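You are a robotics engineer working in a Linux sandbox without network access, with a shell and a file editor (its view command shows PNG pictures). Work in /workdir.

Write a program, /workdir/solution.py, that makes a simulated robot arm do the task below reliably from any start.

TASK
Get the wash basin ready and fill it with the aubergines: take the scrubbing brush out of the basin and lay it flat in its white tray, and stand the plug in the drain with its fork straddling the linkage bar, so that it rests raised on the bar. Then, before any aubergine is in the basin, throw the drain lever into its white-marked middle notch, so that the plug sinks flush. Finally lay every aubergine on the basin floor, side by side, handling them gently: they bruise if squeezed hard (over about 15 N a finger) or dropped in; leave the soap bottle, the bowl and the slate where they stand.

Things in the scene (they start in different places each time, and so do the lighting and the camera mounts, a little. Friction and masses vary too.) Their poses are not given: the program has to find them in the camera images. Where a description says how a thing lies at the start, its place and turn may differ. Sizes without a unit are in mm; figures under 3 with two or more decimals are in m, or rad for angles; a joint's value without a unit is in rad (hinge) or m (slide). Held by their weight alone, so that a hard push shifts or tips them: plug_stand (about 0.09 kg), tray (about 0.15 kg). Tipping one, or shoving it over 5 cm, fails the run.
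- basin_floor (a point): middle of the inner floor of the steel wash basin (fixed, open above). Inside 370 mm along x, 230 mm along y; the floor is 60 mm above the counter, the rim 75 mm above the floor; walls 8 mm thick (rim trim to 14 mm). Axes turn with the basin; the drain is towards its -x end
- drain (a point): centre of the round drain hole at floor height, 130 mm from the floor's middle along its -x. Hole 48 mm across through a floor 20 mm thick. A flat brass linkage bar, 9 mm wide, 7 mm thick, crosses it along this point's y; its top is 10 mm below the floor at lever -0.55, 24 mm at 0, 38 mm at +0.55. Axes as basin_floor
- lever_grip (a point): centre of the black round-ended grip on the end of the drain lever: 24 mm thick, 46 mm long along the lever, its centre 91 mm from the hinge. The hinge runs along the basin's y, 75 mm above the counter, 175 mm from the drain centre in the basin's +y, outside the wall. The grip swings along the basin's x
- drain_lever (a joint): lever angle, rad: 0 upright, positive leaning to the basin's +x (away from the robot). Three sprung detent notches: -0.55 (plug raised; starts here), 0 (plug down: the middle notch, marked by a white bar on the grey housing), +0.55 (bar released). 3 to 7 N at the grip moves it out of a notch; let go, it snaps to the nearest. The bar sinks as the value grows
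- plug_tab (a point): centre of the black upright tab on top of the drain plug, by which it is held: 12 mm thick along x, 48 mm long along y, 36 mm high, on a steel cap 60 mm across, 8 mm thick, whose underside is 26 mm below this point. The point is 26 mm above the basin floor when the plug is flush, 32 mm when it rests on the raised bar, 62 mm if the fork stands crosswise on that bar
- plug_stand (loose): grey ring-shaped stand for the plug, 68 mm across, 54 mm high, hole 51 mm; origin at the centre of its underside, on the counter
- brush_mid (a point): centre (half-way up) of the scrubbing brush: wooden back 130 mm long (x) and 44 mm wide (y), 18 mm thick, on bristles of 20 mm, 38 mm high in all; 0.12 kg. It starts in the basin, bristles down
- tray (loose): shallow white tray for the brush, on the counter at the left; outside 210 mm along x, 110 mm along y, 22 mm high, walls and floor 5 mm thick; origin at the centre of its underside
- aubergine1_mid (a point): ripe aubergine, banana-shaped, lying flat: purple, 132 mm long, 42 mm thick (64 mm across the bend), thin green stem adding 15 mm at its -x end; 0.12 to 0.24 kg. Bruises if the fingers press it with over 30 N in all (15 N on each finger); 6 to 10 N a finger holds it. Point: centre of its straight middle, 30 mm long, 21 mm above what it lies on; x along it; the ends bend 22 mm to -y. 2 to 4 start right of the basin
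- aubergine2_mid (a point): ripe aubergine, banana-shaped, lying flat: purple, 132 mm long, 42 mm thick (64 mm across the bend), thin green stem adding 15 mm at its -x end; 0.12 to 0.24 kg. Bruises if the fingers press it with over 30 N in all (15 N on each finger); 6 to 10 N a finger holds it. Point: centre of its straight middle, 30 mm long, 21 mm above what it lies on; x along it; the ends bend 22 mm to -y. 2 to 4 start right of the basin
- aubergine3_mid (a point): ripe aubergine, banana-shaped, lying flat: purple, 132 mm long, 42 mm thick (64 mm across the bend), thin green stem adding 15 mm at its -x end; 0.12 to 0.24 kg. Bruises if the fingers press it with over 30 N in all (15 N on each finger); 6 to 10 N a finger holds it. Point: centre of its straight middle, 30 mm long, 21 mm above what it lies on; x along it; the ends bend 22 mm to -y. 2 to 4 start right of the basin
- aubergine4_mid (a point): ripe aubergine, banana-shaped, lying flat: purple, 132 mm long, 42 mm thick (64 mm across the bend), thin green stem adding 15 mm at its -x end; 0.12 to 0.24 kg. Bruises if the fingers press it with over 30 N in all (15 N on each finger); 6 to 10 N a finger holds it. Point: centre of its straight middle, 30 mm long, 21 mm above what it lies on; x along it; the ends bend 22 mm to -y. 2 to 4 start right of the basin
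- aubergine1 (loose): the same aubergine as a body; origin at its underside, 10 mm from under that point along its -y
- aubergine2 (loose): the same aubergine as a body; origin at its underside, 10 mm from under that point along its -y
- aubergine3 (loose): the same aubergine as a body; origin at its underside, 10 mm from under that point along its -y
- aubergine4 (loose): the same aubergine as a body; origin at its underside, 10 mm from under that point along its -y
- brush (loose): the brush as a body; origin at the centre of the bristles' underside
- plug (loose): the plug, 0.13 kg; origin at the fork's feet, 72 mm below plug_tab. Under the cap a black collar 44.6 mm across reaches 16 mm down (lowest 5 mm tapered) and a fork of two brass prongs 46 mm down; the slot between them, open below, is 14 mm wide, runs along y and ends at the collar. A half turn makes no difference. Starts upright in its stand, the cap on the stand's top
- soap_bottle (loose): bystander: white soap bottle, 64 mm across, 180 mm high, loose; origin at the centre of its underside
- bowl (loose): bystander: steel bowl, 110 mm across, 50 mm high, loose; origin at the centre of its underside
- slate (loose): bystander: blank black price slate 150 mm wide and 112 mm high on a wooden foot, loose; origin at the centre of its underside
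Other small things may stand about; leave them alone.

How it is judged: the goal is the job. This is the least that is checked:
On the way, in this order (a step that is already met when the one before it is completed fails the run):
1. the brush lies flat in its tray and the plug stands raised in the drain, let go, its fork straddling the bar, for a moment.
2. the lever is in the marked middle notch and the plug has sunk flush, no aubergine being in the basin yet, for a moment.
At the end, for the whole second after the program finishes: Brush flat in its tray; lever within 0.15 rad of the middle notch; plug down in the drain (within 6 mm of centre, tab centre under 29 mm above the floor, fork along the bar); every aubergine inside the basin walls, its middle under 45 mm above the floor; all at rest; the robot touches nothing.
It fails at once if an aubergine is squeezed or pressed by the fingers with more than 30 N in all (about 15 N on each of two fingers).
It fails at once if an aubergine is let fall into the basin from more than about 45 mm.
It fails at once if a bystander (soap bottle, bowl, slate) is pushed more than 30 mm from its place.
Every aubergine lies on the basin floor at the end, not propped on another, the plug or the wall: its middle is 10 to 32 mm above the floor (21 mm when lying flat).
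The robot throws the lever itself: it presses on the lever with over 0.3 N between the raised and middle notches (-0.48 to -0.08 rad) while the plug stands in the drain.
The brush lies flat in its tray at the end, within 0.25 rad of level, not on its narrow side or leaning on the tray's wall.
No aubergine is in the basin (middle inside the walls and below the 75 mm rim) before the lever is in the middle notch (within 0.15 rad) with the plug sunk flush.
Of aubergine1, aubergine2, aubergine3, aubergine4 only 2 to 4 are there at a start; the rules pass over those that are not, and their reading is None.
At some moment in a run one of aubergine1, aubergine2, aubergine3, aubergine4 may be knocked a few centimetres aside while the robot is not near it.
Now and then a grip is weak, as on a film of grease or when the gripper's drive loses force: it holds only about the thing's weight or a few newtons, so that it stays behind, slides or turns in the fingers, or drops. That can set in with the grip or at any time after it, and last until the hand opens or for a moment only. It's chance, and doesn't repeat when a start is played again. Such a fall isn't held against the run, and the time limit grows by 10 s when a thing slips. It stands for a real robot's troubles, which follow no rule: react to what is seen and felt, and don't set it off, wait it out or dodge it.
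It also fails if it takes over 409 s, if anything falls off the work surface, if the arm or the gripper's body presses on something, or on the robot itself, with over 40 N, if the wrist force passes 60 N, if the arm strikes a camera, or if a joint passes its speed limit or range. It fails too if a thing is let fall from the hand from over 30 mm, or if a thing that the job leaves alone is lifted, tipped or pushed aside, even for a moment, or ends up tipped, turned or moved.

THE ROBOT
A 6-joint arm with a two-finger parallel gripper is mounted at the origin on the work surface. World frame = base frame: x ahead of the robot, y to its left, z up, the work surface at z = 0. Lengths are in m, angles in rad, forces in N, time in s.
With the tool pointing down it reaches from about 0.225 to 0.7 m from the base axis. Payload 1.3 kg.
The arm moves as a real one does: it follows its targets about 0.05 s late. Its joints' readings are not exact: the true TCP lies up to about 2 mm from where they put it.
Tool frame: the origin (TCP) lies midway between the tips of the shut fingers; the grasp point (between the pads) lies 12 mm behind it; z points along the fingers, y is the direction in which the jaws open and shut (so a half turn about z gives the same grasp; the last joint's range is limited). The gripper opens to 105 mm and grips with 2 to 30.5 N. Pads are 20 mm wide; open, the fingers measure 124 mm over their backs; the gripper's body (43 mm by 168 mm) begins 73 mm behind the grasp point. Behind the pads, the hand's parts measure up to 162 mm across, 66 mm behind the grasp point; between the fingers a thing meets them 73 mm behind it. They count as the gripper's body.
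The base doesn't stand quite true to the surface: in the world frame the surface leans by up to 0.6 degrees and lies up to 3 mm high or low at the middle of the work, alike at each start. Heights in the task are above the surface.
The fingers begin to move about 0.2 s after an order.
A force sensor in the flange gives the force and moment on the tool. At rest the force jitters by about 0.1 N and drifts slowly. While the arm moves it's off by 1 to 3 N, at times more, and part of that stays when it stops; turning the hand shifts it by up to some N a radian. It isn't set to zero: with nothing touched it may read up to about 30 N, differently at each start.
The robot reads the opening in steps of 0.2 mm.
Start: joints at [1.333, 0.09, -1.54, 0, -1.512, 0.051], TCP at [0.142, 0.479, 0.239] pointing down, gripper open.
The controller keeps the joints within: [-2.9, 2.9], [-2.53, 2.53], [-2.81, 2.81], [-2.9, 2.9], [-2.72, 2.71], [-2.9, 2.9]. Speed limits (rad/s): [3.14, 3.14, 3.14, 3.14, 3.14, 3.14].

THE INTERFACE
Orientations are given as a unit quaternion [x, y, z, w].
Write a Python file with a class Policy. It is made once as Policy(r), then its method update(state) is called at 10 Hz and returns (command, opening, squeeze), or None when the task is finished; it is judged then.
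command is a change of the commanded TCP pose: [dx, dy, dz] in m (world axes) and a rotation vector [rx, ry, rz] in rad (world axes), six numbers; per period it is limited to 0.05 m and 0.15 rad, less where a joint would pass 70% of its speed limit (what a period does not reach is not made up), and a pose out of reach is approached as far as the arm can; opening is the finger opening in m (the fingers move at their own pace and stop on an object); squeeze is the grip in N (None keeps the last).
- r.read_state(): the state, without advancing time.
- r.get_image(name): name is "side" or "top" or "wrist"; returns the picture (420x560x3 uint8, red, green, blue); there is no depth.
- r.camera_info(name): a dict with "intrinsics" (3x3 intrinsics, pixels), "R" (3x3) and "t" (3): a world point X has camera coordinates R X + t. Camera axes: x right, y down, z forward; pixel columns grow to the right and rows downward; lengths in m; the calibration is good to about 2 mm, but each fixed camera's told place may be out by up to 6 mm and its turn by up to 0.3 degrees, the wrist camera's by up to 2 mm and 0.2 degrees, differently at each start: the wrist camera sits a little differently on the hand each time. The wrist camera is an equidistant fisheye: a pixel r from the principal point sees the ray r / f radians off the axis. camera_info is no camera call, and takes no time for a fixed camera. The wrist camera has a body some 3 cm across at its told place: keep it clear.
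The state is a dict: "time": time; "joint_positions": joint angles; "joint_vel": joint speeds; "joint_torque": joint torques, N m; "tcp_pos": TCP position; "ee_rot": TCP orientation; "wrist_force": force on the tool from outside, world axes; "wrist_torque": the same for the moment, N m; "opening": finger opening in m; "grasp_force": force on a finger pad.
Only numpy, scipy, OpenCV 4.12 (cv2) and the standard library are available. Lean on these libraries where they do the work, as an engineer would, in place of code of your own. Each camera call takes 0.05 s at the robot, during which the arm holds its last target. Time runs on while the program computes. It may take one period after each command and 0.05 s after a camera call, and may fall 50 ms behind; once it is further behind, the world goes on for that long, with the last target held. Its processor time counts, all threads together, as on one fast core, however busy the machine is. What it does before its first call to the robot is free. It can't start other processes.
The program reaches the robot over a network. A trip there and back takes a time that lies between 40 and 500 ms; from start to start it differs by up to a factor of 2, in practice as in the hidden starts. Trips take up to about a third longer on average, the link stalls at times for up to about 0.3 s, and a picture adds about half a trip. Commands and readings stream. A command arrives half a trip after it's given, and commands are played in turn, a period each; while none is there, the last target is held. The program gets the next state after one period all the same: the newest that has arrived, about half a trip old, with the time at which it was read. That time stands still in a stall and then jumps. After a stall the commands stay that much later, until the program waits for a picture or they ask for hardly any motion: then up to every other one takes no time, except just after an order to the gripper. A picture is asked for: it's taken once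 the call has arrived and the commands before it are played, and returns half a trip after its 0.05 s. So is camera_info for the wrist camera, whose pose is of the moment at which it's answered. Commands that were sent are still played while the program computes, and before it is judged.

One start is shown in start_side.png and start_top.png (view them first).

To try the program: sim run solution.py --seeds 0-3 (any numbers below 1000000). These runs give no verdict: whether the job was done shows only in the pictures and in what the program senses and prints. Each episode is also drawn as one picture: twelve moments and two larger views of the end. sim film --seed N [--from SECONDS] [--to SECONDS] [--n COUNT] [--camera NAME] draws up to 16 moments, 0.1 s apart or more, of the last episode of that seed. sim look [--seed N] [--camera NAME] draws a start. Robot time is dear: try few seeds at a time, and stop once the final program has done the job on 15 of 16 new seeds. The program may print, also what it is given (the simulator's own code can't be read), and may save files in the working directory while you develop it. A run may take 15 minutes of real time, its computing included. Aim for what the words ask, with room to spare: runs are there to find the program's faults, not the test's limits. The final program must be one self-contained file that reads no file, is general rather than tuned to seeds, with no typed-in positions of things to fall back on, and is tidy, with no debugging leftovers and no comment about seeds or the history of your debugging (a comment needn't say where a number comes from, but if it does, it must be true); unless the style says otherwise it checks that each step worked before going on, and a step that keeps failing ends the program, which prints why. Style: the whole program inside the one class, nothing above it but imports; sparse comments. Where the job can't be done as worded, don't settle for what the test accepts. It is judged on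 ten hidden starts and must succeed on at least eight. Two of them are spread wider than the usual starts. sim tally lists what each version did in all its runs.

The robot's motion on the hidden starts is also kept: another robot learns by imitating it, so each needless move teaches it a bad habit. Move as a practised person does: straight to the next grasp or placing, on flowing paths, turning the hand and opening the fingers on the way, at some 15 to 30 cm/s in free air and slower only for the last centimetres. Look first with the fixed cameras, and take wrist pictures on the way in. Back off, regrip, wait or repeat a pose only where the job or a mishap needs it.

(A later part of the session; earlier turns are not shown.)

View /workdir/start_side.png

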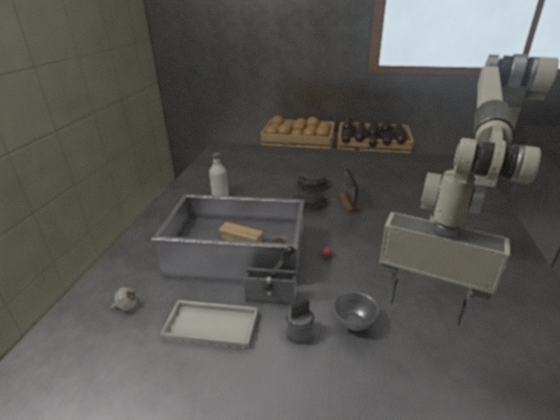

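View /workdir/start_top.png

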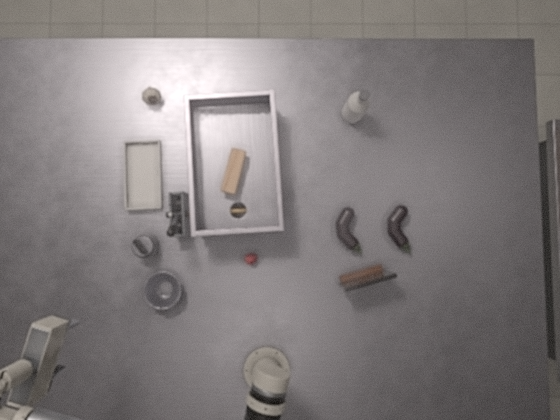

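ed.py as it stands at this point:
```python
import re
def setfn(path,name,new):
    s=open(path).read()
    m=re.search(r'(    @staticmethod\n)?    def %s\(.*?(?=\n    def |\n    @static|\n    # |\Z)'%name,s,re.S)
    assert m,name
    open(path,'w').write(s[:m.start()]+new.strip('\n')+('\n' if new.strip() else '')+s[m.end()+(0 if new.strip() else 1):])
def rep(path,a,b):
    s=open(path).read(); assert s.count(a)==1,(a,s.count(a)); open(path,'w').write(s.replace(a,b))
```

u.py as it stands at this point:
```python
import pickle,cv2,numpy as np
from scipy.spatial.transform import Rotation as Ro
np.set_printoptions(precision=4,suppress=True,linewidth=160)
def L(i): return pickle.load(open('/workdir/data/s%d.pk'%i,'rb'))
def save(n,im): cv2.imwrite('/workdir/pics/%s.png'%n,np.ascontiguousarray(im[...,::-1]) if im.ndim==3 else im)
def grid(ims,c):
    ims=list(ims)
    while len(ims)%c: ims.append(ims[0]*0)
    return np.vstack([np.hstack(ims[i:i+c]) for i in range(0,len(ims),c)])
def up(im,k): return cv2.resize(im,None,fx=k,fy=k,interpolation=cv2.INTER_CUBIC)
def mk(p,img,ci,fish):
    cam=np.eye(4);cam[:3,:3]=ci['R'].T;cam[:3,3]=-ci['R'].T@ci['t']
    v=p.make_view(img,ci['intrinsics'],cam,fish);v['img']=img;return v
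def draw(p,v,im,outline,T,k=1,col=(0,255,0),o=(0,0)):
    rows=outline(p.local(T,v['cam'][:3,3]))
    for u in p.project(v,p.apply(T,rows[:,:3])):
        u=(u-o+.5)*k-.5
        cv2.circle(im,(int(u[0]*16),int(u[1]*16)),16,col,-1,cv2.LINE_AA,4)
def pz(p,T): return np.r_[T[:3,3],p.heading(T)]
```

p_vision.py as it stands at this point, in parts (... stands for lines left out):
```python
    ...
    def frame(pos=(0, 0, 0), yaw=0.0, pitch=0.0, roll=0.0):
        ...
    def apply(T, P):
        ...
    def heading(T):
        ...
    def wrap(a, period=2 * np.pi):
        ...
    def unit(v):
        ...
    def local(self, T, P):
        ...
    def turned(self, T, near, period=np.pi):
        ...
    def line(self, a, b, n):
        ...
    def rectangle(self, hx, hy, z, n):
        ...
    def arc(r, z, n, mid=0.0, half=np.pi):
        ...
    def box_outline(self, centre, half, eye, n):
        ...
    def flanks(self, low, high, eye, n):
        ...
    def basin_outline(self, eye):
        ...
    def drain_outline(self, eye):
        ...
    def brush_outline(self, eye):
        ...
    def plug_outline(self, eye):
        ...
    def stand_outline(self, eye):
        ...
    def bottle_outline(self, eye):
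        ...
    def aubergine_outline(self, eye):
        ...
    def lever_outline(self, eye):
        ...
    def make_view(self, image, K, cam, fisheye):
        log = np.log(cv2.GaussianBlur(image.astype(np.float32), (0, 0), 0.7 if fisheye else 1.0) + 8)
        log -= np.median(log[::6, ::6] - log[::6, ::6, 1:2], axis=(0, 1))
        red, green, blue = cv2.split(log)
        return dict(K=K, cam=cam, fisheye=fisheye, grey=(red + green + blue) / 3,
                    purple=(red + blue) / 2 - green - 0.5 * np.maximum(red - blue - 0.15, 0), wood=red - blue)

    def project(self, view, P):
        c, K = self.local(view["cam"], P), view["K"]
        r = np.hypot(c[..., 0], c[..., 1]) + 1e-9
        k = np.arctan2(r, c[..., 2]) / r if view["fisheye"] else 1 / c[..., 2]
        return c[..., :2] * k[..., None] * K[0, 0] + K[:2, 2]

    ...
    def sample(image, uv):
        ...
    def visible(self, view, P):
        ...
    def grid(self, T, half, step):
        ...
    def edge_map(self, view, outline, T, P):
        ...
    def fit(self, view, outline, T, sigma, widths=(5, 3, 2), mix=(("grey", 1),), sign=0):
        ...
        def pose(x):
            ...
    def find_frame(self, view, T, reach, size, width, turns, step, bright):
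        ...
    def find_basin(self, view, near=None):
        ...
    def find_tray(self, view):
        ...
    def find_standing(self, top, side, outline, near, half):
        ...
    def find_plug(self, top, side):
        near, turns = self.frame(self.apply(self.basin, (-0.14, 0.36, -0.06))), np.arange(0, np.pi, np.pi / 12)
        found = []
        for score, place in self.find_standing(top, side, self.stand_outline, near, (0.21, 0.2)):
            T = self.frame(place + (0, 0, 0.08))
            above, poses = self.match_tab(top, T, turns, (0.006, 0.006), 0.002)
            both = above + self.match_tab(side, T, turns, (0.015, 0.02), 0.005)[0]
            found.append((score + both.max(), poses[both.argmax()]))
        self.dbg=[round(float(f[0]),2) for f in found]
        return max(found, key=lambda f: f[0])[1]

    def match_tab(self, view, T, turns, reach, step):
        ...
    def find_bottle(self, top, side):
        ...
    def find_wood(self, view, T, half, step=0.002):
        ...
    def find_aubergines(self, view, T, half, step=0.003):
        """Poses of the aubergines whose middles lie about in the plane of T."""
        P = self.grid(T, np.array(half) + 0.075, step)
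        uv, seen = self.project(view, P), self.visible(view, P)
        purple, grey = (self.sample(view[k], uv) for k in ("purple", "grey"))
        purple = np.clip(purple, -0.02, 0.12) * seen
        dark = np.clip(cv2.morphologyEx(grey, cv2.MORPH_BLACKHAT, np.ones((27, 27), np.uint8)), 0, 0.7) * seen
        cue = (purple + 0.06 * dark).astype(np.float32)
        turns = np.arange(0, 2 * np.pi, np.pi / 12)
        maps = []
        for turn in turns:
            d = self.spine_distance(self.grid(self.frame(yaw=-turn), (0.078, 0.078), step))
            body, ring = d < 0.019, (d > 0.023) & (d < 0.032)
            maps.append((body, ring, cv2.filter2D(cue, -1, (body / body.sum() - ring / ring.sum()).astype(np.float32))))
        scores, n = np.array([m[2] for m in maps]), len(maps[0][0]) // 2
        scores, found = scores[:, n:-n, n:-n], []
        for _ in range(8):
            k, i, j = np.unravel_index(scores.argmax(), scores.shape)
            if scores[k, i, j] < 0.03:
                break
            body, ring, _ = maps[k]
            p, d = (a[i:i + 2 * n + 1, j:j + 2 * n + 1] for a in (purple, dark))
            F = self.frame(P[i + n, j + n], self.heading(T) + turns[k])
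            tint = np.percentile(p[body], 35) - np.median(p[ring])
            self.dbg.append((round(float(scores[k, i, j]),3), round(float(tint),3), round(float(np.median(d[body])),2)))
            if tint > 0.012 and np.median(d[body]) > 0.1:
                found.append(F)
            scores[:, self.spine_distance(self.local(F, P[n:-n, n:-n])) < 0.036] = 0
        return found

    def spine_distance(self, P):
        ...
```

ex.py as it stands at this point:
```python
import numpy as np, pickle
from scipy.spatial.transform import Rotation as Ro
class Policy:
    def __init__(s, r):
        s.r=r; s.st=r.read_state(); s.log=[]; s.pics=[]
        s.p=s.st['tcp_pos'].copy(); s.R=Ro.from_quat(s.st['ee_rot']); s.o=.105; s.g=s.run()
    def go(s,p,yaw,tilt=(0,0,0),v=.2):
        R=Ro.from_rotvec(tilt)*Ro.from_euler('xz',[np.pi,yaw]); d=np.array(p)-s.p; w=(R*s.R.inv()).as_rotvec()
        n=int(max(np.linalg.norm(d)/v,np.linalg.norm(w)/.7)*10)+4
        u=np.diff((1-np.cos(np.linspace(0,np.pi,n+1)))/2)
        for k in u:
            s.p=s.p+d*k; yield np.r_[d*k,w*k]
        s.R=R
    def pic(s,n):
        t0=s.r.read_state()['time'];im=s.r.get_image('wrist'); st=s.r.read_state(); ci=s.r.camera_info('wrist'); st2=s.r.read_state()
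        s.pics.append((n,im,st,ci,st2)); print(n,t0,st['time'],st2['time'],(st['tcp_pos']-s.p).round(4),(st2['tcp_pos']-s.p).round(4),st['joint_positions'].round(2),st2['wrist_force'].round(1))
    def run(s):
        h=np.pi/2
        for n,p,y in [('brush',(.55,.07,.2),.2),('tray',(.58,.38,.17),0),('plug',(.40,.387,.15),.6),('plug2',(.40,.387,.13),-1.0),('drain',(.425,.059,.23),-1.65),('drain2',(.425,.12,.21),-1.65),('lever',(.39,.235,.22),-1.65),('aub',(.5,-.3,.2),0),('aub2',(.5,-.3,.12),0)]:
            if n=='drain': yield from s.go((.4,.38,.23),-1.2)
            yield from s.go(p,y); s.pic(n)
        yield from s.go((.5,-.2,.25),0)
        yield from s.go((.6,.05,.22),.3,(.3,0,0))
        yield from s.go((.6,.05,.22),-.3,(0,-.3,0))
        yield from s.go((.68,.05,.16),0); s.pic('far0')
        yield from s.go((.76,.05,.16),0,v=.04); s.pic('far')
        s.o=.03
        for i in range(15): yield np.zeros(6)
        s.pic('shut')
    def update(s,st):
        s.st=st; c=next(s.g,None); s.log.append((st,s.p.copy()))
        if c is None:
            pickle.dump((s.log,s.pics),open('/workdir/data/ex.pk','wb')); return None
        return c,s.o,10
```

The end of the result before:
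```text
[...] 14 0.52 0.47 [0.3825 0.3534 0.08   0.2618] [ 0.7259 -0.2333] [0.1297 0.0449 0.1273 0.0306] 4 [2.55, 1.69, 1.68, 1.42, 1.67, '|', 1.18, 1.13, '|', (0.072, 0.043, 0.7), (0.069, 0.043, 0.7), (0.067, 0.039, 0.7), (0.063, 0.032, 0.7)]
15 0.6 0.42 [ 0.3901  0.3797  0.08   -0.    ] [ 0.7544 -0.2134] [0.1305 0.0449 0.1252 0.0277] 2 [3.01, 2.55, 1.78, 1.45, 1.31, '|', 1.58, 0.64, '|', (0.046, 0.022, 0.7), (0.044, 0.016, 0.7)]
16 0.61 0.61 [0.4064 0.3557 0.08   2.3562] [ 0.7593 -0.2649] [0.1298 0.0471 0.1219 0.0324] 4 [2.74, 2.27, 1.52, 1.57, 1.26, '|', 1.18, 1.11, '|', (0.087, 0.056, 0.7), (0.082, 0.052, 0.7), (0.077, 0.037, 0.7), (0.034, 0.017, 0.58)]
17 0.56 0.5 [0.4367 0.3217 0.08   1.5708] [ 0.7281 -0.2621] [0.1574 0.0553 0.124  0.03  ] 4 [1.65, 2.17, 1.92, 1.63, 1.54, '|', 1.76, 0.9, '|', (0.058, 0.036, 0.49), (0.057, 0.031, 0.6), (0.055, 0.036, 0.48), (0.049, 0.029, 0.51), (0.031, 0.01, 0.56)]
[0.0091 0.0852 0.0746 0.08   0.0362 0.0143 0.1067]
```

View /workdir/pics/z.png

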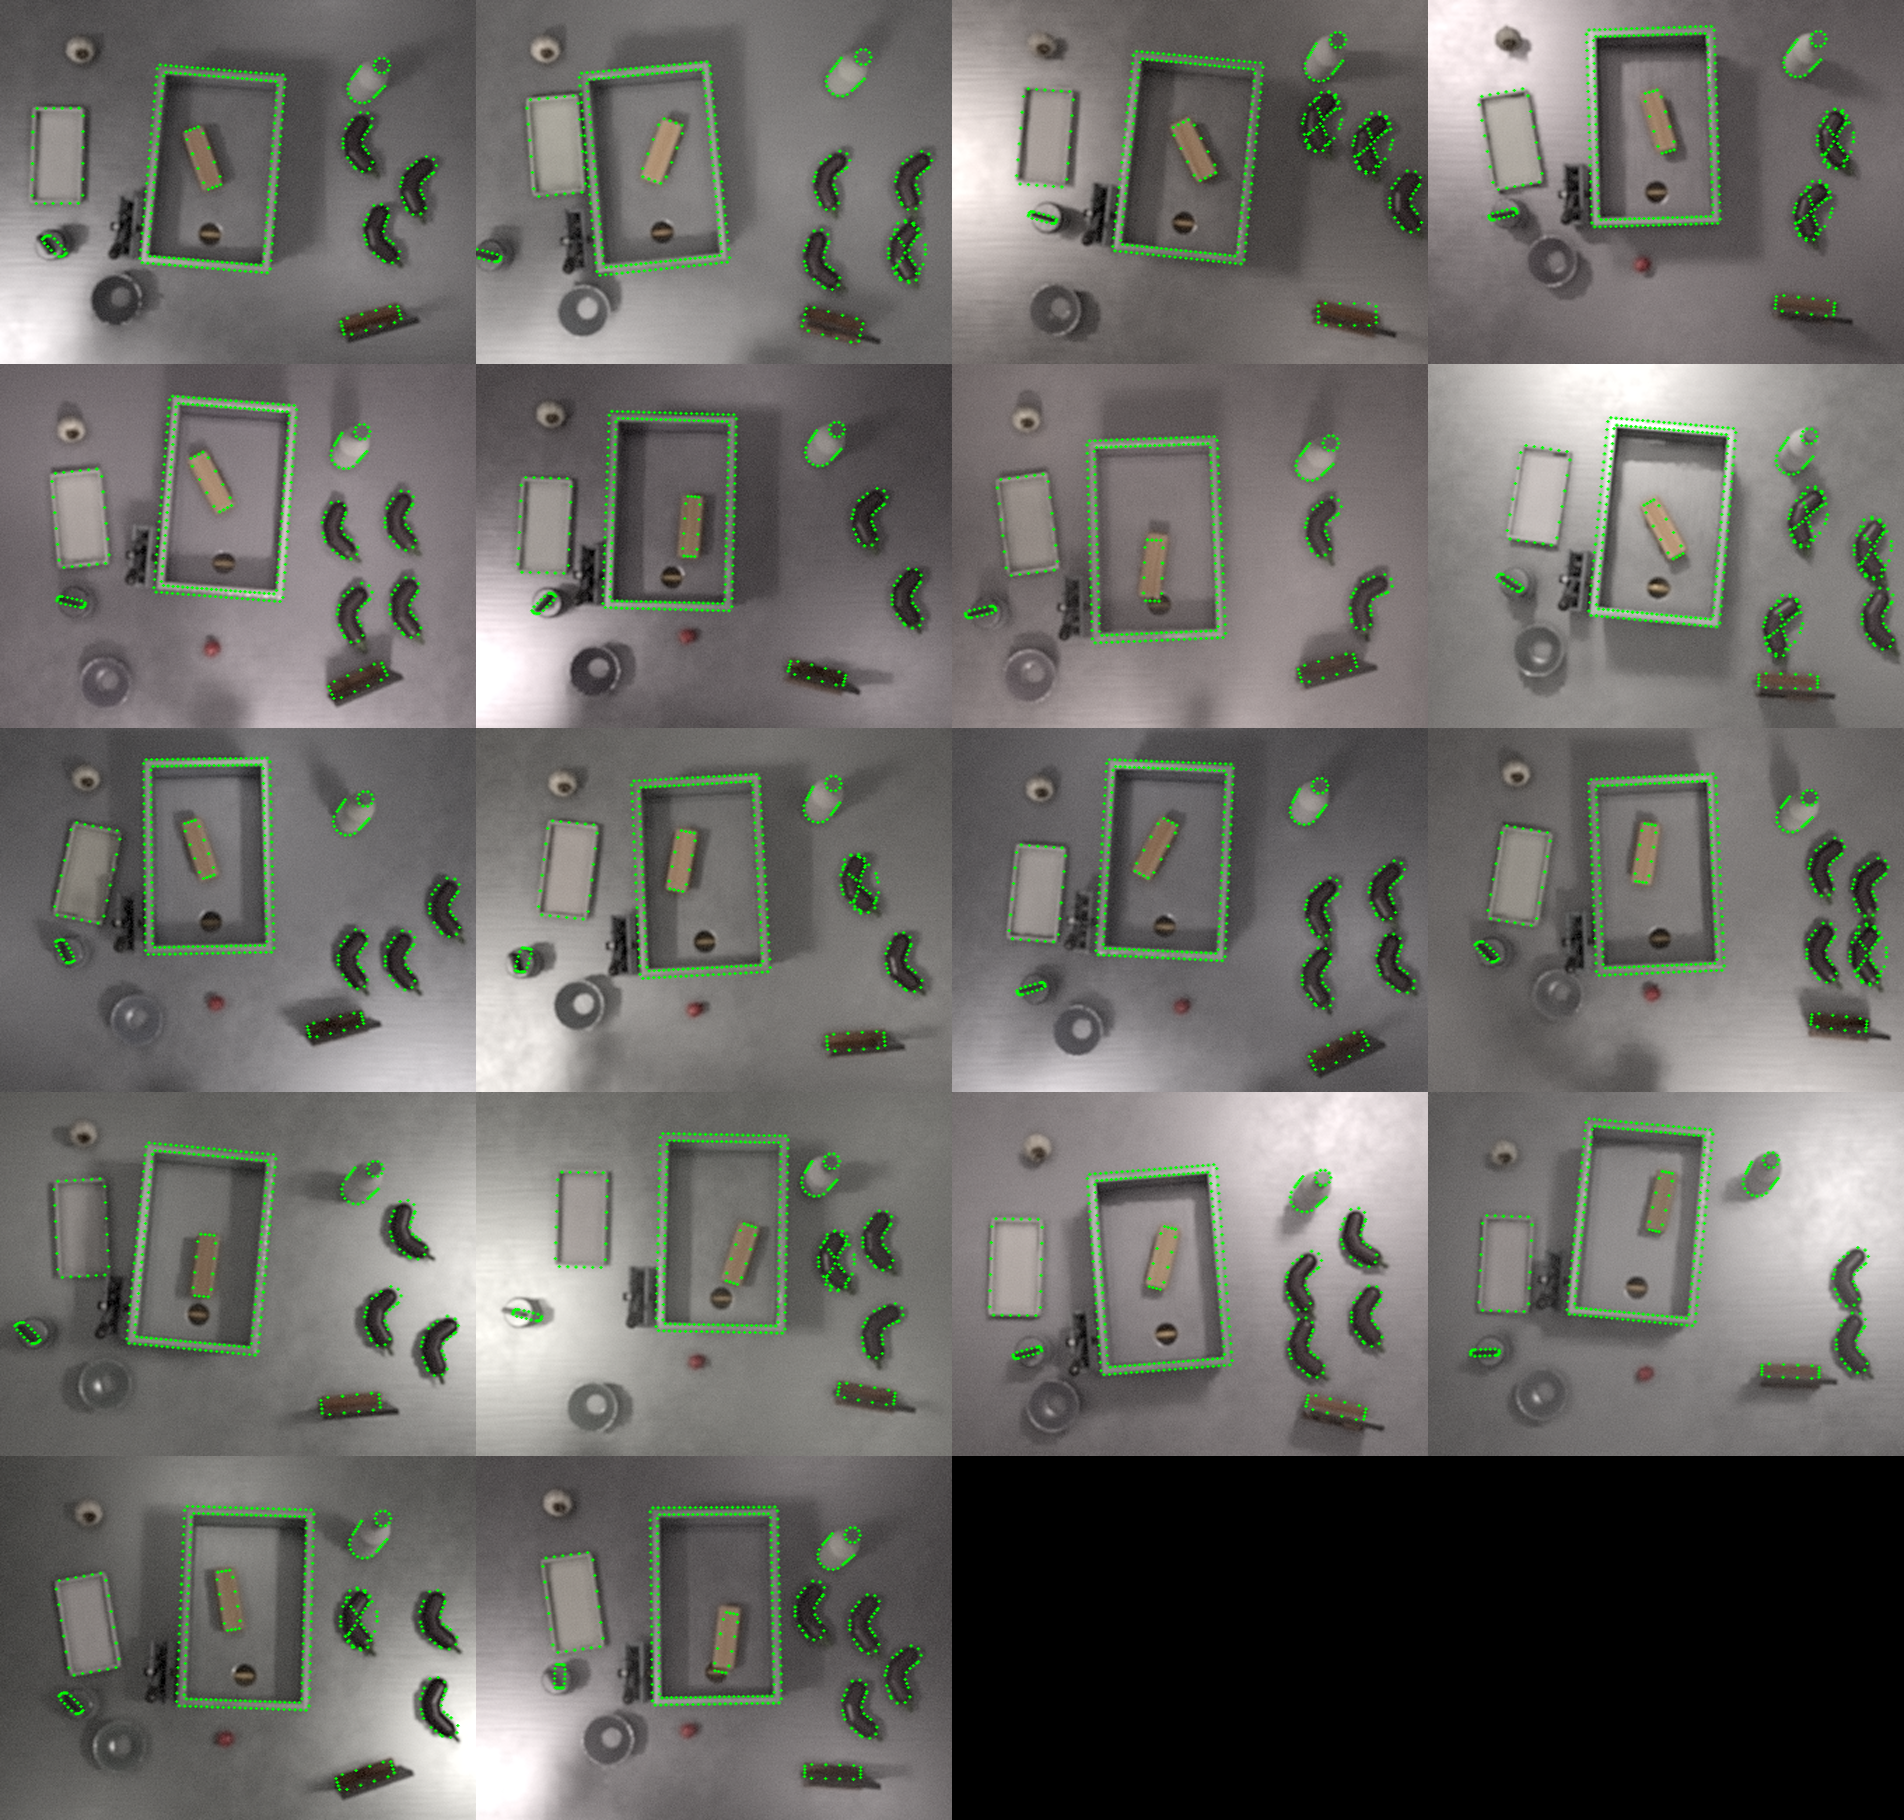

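```bash
cd /workdir; python3 - <<'E'
from ed import *
f='p_vision.py'
rep(f,'''            if tint > 0.012 and np.median(d[body]) > 0.1:''','''            apart = all(self.spine_distance(self.local(G, self.apply(F, self.SPINE))).min() > 0.022 for G in found)
            if apart and tint > 0.008 and np.median(d[body]) > 0.1:''')
rep(f,'self.match_tab(top, T, turns, (0.006, 0.006), 0.002)','self.match_tab(top, T, turns, (0.01, 0.012), 0.002)')
rep(f,'''    def project(self''','''    def hand_mask(self, K, opening):
        """The pixels of the wrist picture that the hand covers."""
        mask, view, g = np.zeros((420, 560), np.float32), dict(K=K, cam=self.mount, fisheye=True), opening / 2
        for s in (-1, 1):
            for xs, ys, zs in (((-0.011, 0.011), (g, g + 0.011), (0.001, -0.04)),
                               ((-0.012, 0.012), (g, g + 0.018), (-0.04, -0.08)),
                               ((-0.016, 0.016), (g + 0.005, g + 0.045), (-0.074, -0.085))):
                uv = self.project(view, np.array(list(itertools.product(xs, ys, zs))) * (1, s, 1))
                cv2.fillConvexPoly(mask, cv2.convexHull(uv.round().astype(np.int32)), 1)
        edge = self.project(view, self.line((0.025, -0.1, -0.084), (0.025, 0.1, -0.084), 20)[:, :3])
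        cv2.fillPoly(mask, [np.vstack([edge, (900, 500), (-300, 500)]).astype(np.int32)], 1)
        return mask

    def project(self''')
E
cat p_head.py p_vision.py > vis.py
cat > t2.py <<'E'
from u import *
import time,vis
p=vis.Policy();d=L(0)
top=mk(p,d['top'],d['top_i'],False);side=mk(p,d['side'],d['side_i'],False)
p.basin,q=p.find_basin(top);plug=p.find_plug(top,side);print(pz(p,p.basin))
log,pics=pickle.load(open('data/ex.pk','rb'));out=[]
for n,im,st,ci,st2 in pics:
    v=mk(p,im,ci,True);H=np.eye(4);H[:3,:3]=Ro.from_quat(st2['ee_rot']).as_matrix();H[:3,3]=st2['tcp_pos']
    p.mount=np.linalg.inv(H)@v['cam'];v['hand']=p.hand_mask(v['K'],st['opening'])
    im=im.copy();im[v['hand']>0,2]//=2;im=up(im,2);D=lambda f,T:draw(p,v,im,f,T,2);t=time.time()
    if n in('brush','drain','drain2','lever','far0'):
        B,q=p.find_basin(v,p.basin);print(n,'basin',pz(p,B),q,'drain by rim',p.apply(B,(-.13,0,0)));D(p.basin_outline,B)
        T,q=p.fit(v,p.drain_outline,B@p.frame((-.13,0,0)),(.003,.003,0,0,0,0));print('   drain',pz(p,T),q);D(p.drain_outline,T)
        w=p.find_wood(v,B@p.frame((0,0,.036)),(.185,.115))
        if w:
            T,q=p.fit(v,p.brush_outline,w[0][0]@p.frame((0,0,-.036)),(.005,.005,.003,0,0,.05),mix=(('wood',1),));print('   brush',pz(p,w[0][0]),w[0][1:],pz(p,T),q);D(p.brush_outline,T)
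        if n in('lever','drain2'):
            T,q=p.fit(v,p.lever_outline,B@p.frame((-.13,.175,.015),0,-.55)@p.frame((0,0,.091)),(.003,.003,.002,0,0,0));print('   lever',p.local(B,T[:3,3]),q);D(p.lever_outline,T)
    if n[:4]=='plug':
        sc,ps=p.match_tab(v,plug,np.arange(0,np.pi,np.pi/24),(.022,.022),.002);T=ps[sc.argmax()];print(sc.max(),pz(p,T),np.sort(sc)[::3])
        T,q=p.fit(v,p.plug_outline,T,(.003,.003,.004,0,0,.08),(3,2,2));print(n,pz(p,T),q);D(p.plug_outline,T)
    if n[:3]=='aub':
        p.dbg=[]
        for A in p.find_aubergines(v,p.frame((.52,-.3,.021)),(.13,.13)):
            T,q=p.fit(v,p.aubergine_outline,A,(.004,.004,.005,0,0,.15),(7,4,2),mix=(('purple',3),('grey',-.3)),sign=1);print(n,pz(p,A),pz(p,T),q);D(p.aubergine_outline,T)
        print(p.dbg)
    print('   t',round(time.time()-t,2));out.append(im)
save('z',grid([out[i] for i in(0,2,5,8)],2));save('z2',grid([out[i] for i in(3,6,7,11)],2))
E
OMP_NUM_THREADS=1 python3 t2.py
```

View /workdir/pics/z.png

View /workdir/pics/z2.png

```text
[ 0.5567  0.0486  0.06   -0.0702]
brush basin [ 0.5536  0.0469  0.0597 -0.0741] 0.7538461538461538 drain by rim [0.424  0.0565 0.0597]
   drain [ 0.4196  0.0577  0.0597 -0.0741] 0.8875
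   brush [0.5787 0.072  0.0957 0.3369] (0.13064097595214844, 0.044424495697021484) [0.5794 0.0724 0.063  0.3321] 0.7857142857142857
   t 0.03
   t 0.0
0.97068655 [0.3931 0.3934 0.08   2.2253] [0.5655 0.5788 0.5956 0.632  0.6516 0.6881 0.7345 0.8359]
plug [0.3928 0.3925 0.0772 2.1591] 0.7107438016528925
   t 0.07
1.1876941 [0.3948 0.3944 0.08   2.2253] [0.5722 0.6113 0.6641 0.7002 0.8028 0.8822 0.9214 1.0528]
plug2 [0.3912 0.3988 0.0665 2.2245] 0.8807339449541285
   t 0.07
drain basin [ 0.5537  0.0491  0.0616 -0.0782] 0.75 drain by rim [0.4241 0.0592 0.0616]
   drain [ 0.4232  0.0587  0.0616 -0.0782] 0.9625
   brush [0.5779 0.0715 0.0976 0.3584] (0.138343994140625, 0.046879878997802736) [0.5754 0.0689 0.0789 0.3475] 0.75
   t 0.03
drain2 basin [ 0.555   0.0489  0.0624 -0.0702] 0.6629213483146067 drain by rim [0.4253 0.058  0.0624]
   drain [ 0.423   0.0599  0.0624 -0.0702] 0.925
   brush [0.5763 0.0736 0.0984 0.3387] (0.13579824829101564, 0.045694267272949216) [0.575  0.0743 0.0735 0.342 ] 0.7708333333333334
   lever [-0.1776  0.175   0.0926] 0.0
   t 0.03
lever basin [ 0.5518  0.0506  0.0396 -0.0763] 0.9354838709677419 drain by rim [0.4222 0.0605 0.0396]
   drain [ 0.4233  0.0532  0.0396 -0.0763] 0.7288135593220338
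   brush [0.5891 0.0691 0.0756 0.3392] (0.14498753356933594, 0.054787452697753904) [0.5793 0.072  0.0582 0.3396] 0.6444444444444445
   lever [-0.1761  0.1783  0.0908] 0.59375
   t 0.04
aub [ 0.538  -0.378   0.021  -0.2618] [ 0.5394 -0.3703  0.0209 -0.2491] 0.08333333333333333
aub [ 0.631 -0.249  0.021 -0.   ] [ 0.6393 -0.2485 -0.0169 -0.0303] 0.15384615384615385
aub [ 0.418  -0.297   0.021   0.2618] [ 0.418  -0.2976  0.0215  0.3261] 0.1527777777777778
[(0.098, 0.062, 0.7), (0.087, 0.064, 0.7), (0.083, 0.06, 0.69), (0.041, 0.011, 0.62), (0.041, 0.006, 0.66), (0.04, 0.017, 0.64), (0.04, 0.007, 0.63)]
   t 0.09
aub2 [ 0.538  -0.381   0.021  -0.2618] [ 0.5354 -0.3854  0.0228 -0.2433] 0.043478260869565216
aub2 [ 0.418  -0.297   0.021   0.2618] [ 0.419  -0.2994  0.0213  0.2577] 0.22727272727272727
aub2 [ 0.616  -0.252   0.021   0.2618] [ 0.6232 -0.2532  0.0241  0.1424] 0.2857142857142857
[(0.099, 0.065, 0.7), (0.081, 0.062, 0.66), (0.071, 0.05, 0.66), (0.04, 0.015, 0.57), (0.039, 0.017, 0.62), (0.038, 0.004, 0.57), (0.035, 0.001, 0.57)]
   t 0.09
far0 basin [ 0.5551  0.0464  0.0592 -0.0695] 0.5540540540540541 drain by rim [0.4254 0.0554 0.0592]
   drain [ 0.4254  0.0554  0.0592 -0.0695] 0.0
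   brush [0.6044 0.0795 0.0952 0.3572] (0.08838832092285157, 0.048497699737548826) [0.6048 0.0785 0.0663 0.345 ] 0.5714285714285714
   t 0.02
   t 0.0
   t 0.0
```

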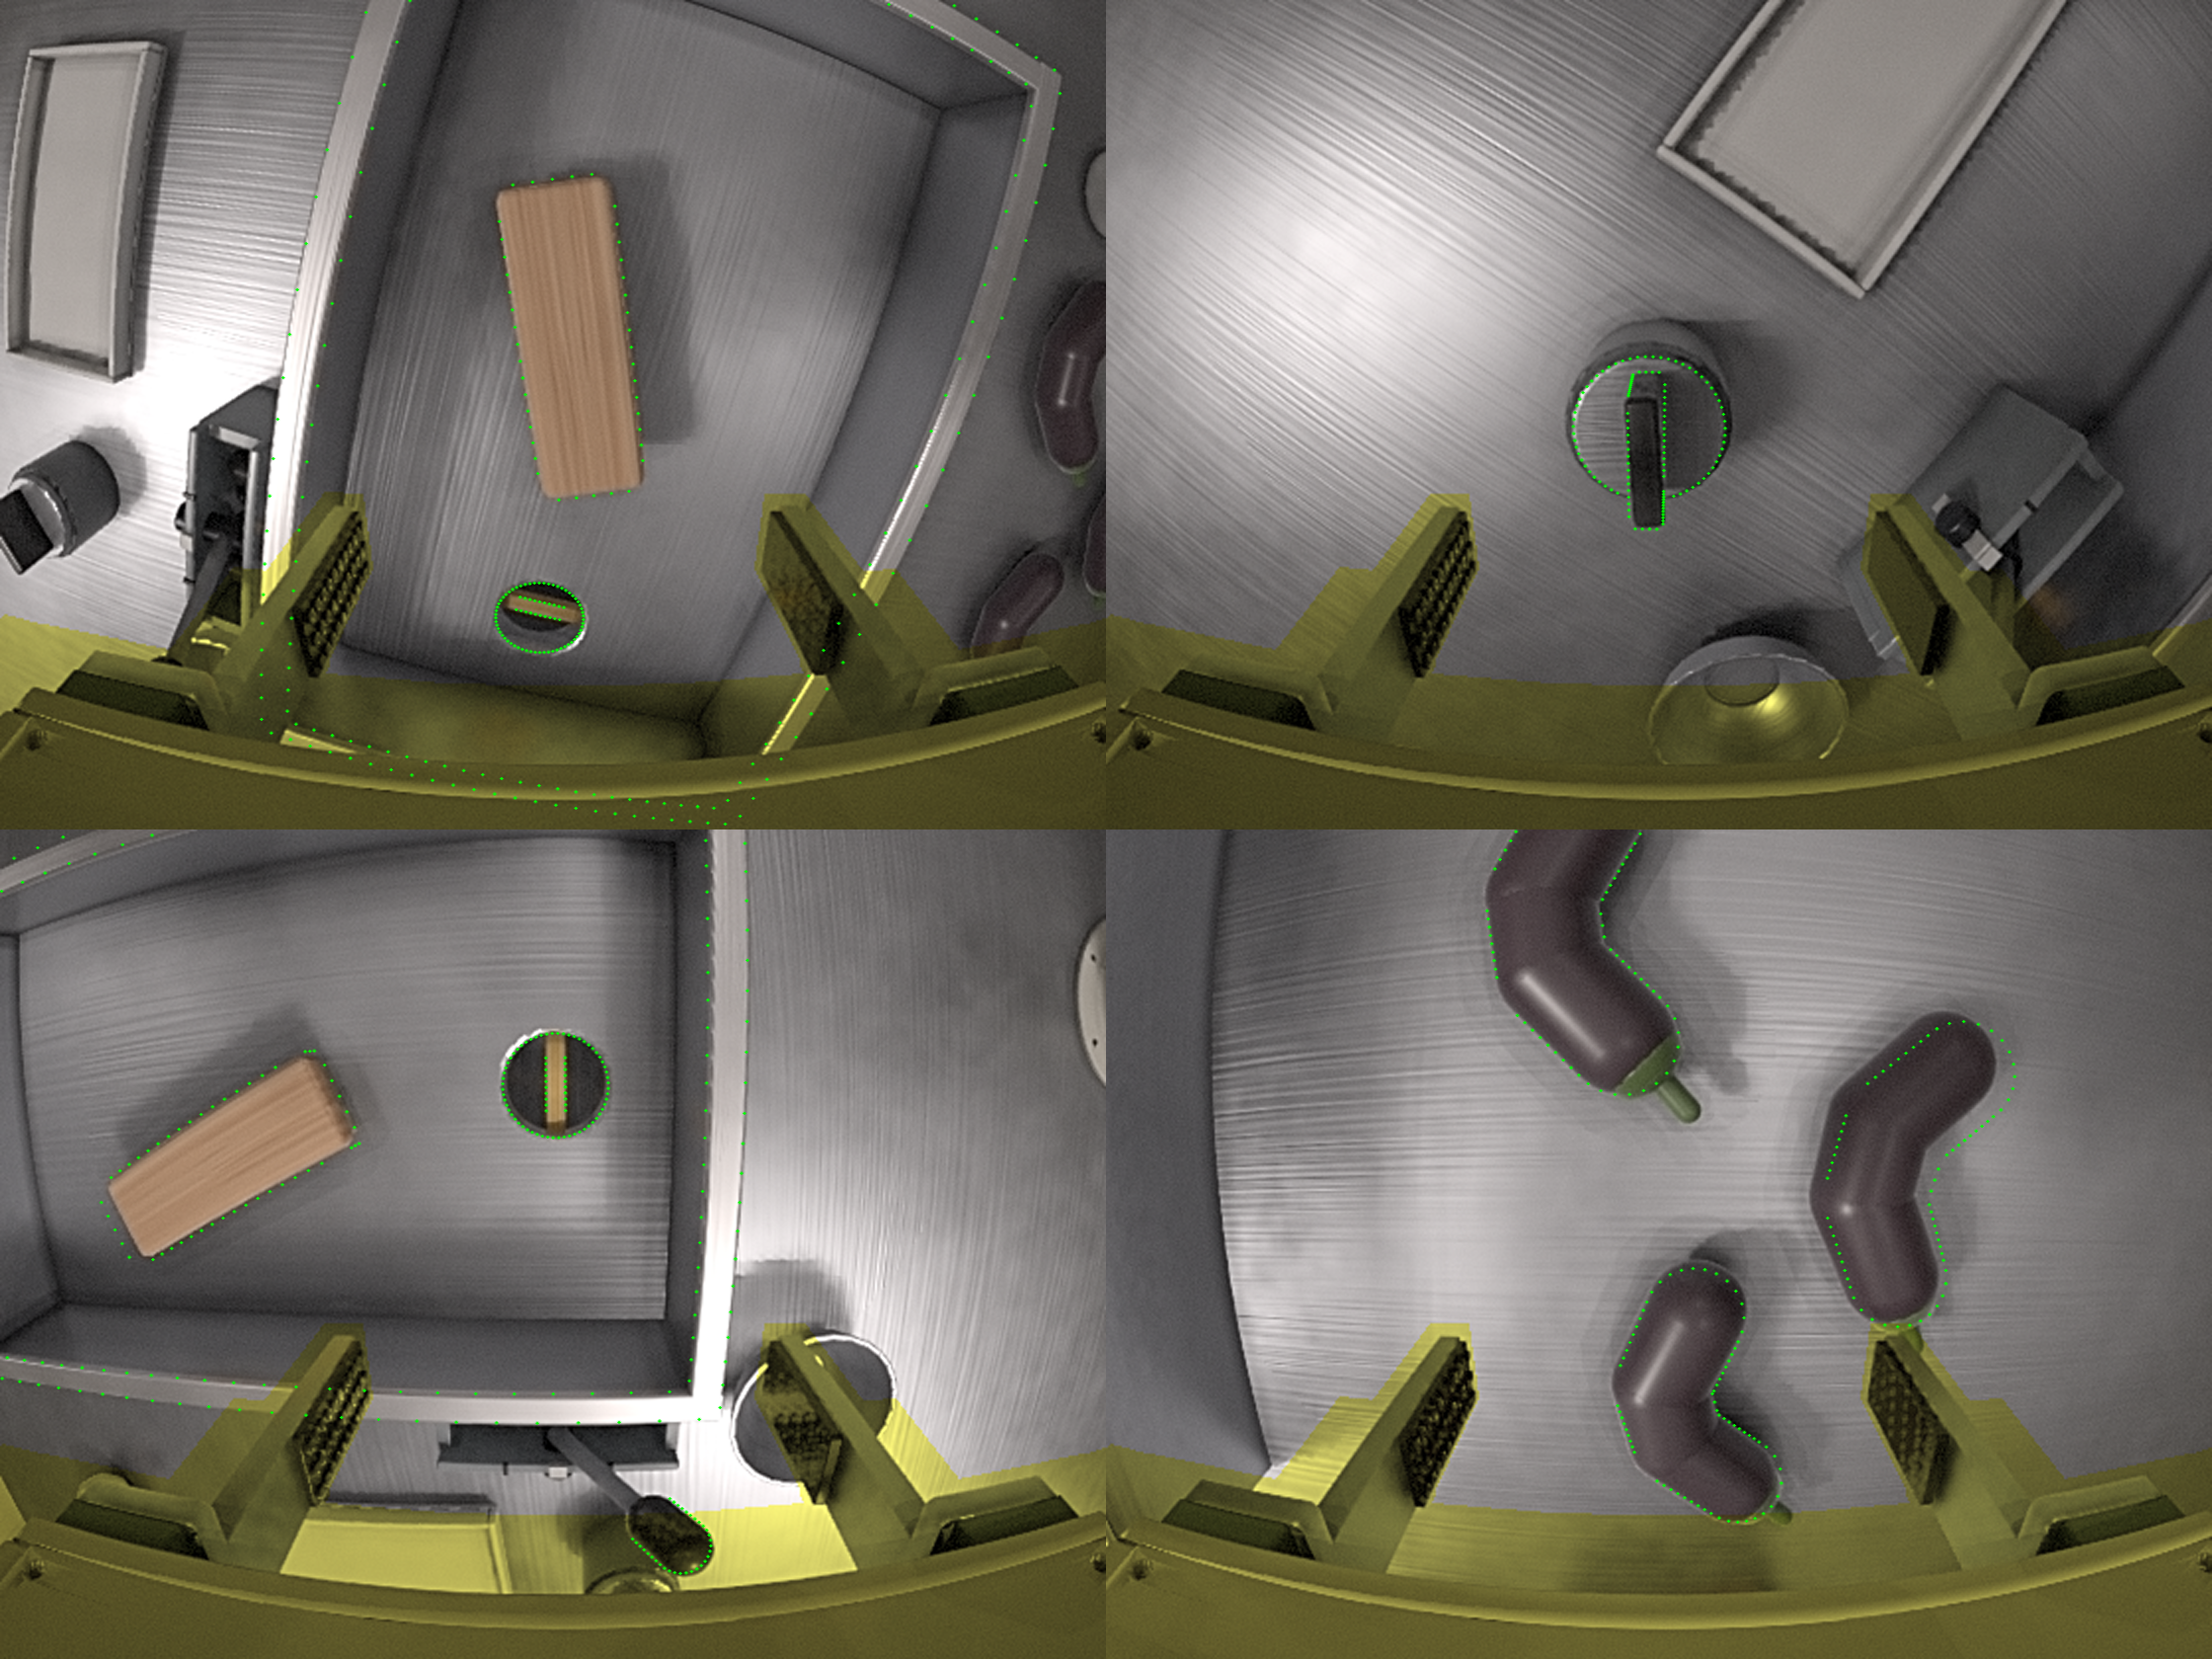

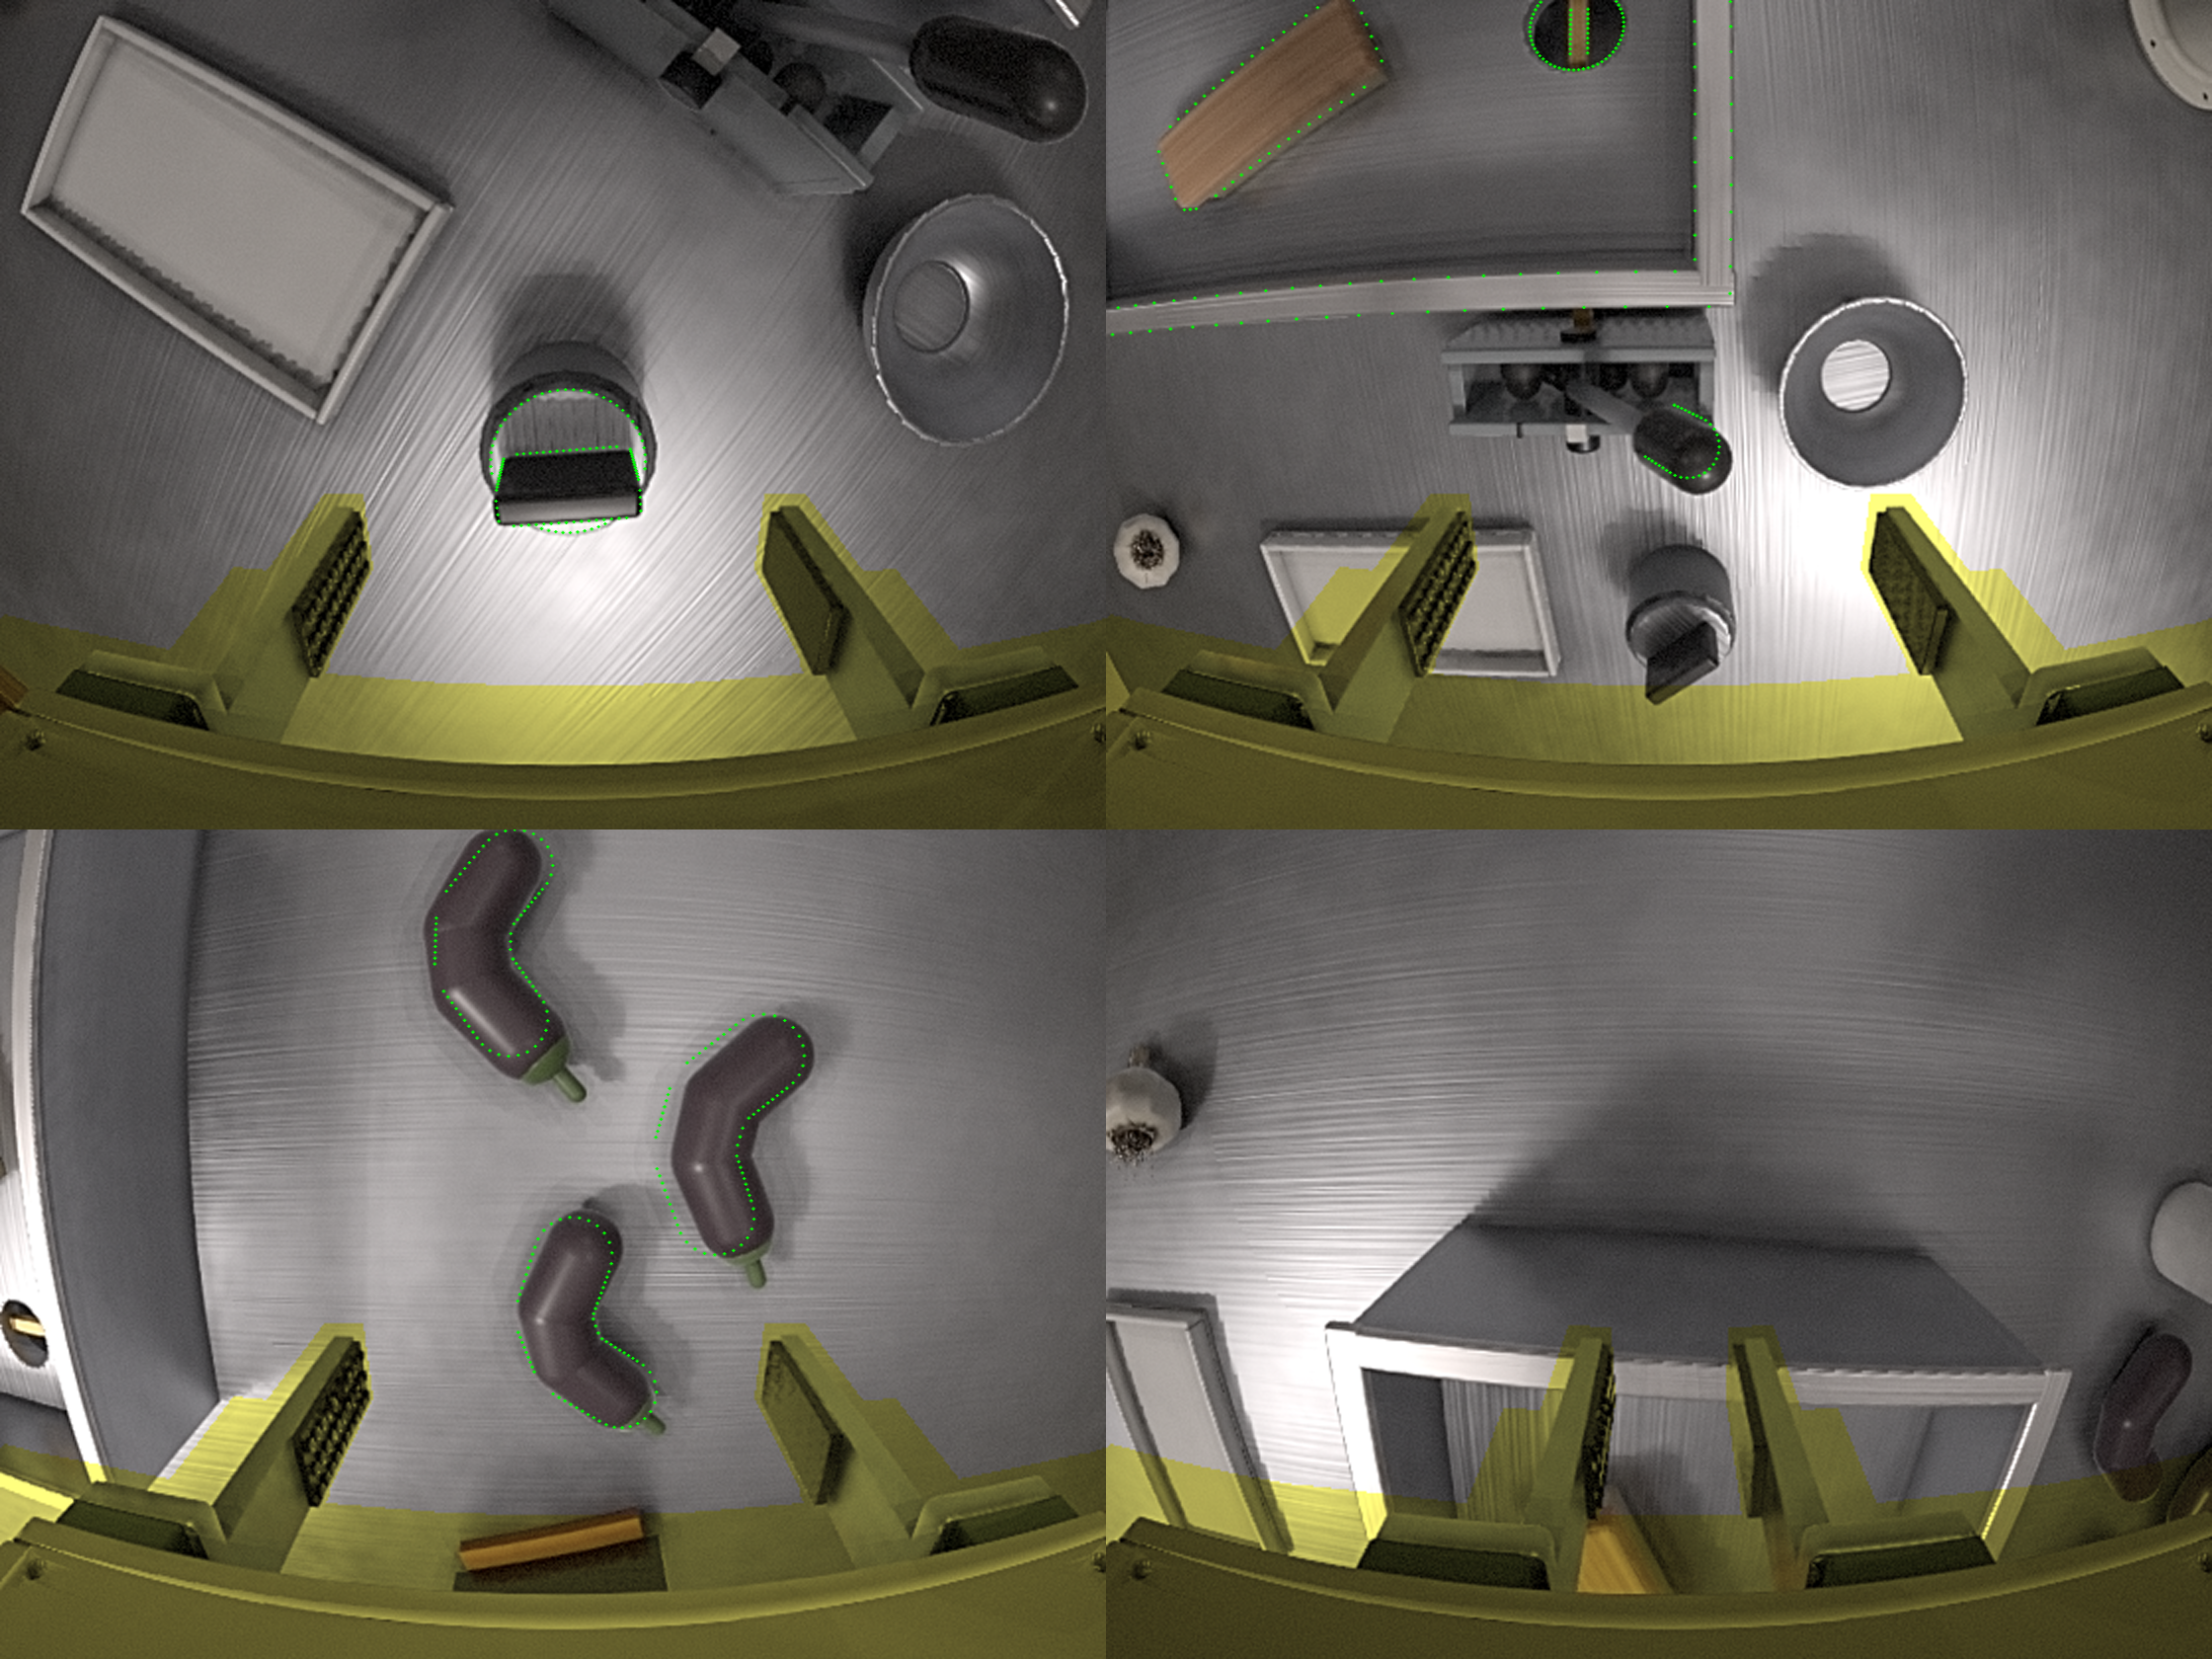

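```bash
cd /workdir; python3 - <<'E'
s=open('ex.py').read()
a=s.index('    def run');b=s.index('    def update')
s=s[:a]+'''    def run(s):
        s.o=0.0
        for x,y,z in [(.5,.52,0),(.68,.07,.06),(.28,0,0),(.52,-.5,0)]:
            yield from s.go((x,y,.2),0,v=.25)
            yield from s.go((x,y,z+.01),0)
            for i in range(6): yield np.zeros(6)
            f0=s.st['wrist_force'][2];rec=[]
            for i in range(60):
                f=s.st['wrist_force'][2]-f0; rec.append((s.st['tcp_pos'][2]-z,f))
                if f>3: break
                s.p[2]-=.0004; yield np.array([0,0,-.0004,0,0,0])
            for i in range(6): yield np.zeros(6)
            print(x,y,[(round(1000*a,2).item(),round(b,1).item()) for a,b in rec[-5:]],'rest',1000*(s.st['tcp_pos'][2]-z),1000*(s.p[2]-z),s.st['wrist_force'][2]-f0,s.st['opening'])
            yield from s.go((x,y,.2),0,v=.25)
'''+s[b:].replace('ex.pk','ex2.pk')
open('ex2.py','w').write(s)
E
sim run ex2.py --seeds 0-1
```

```text
seed 0: ran (34.7 s)
  peaks (forces smoothed over 0.04 s; joint_speed as a share of its limit): {'wrist_N': 20.72, 'joint_speed': 0.34}
  printed:
    0.5 0.52 [(0.66, 0.5), (0.26, 0.2), (-0.17, 0.6), (-0.19, 1.5), (-0.22, 3.2)] rest -0.2589577263994117 -3.1999999999999877 7.0350219530435885 0.000436
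    0.68 0.07 [(2.66, 0.2), (2.26, 0.2), (1.92, 0.6), (1.9, 1.3), (1.88, 3.2)] rest 1.8415884701360463 -1.199999999999951 6.413120841144561 0.000436
    0.28 0 [(5.15, -0.1), (4.72, -0.3), (4.29, -0.4), (3.89, -0.2), (3.81, 4.3)] rest 3.7390915180683137 0.8000000000000131 18.8354071149105 0.000436
    0.52 -0.5 [(7.06, 0.5), (6.62, 1.0), (6.57, 1.4), (6.57, 2.0), (6.53, 4.0)] rest 6.502110003708458 2.8000000000000136 8.121410871004844 0.000436
seed 1: ran (35.08 s)
  peaks (forces smoothed over 0.04 s; joint_speed as a share of its limit): {'wrist_N': 20.65, 'joint_speed': 0.34}
  printed:
    0.5 0.52 [(0.73, 1.0), (0.37, 0.5), (0.01, 1.0), (-0.19, 1.3), (-0.22, 3.4)] rest -0.26491005653349853 -3.6000000000000014 7.790020500158583 0.000436
    0.68 0.07 [(2.39, -0.5), (1.96, -0.6), (1.9, 0.6), (1.87, 2.6), (1.87, 3.7)] rest 1.8310331304421945 -1.9999999999999185 7.823605318451624 0.000436
    0.28 0 [(5.06, 0.8), (4.7, 0.8), (4.29, 0.3), (3.9, 0.4), (3.8, 6.0)] rest 3.7405914622951273 0.8000000000000131 19.443360041997323 0.000436
    0.52 -0.5 [(7.09, 0.3), (6.69, 0.3), (6.58, 0.8), (6.57, 1.5), (6.54, 3.3)] rest 6.49901422177925 2.8000000000000136 8.39836440343664 0.000436
seed 0 drawn, picture: /workdir/pics/film_21_0.png
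seed 1 drawn, picture: /workdir/pics/film_21_1.png
2 run
```

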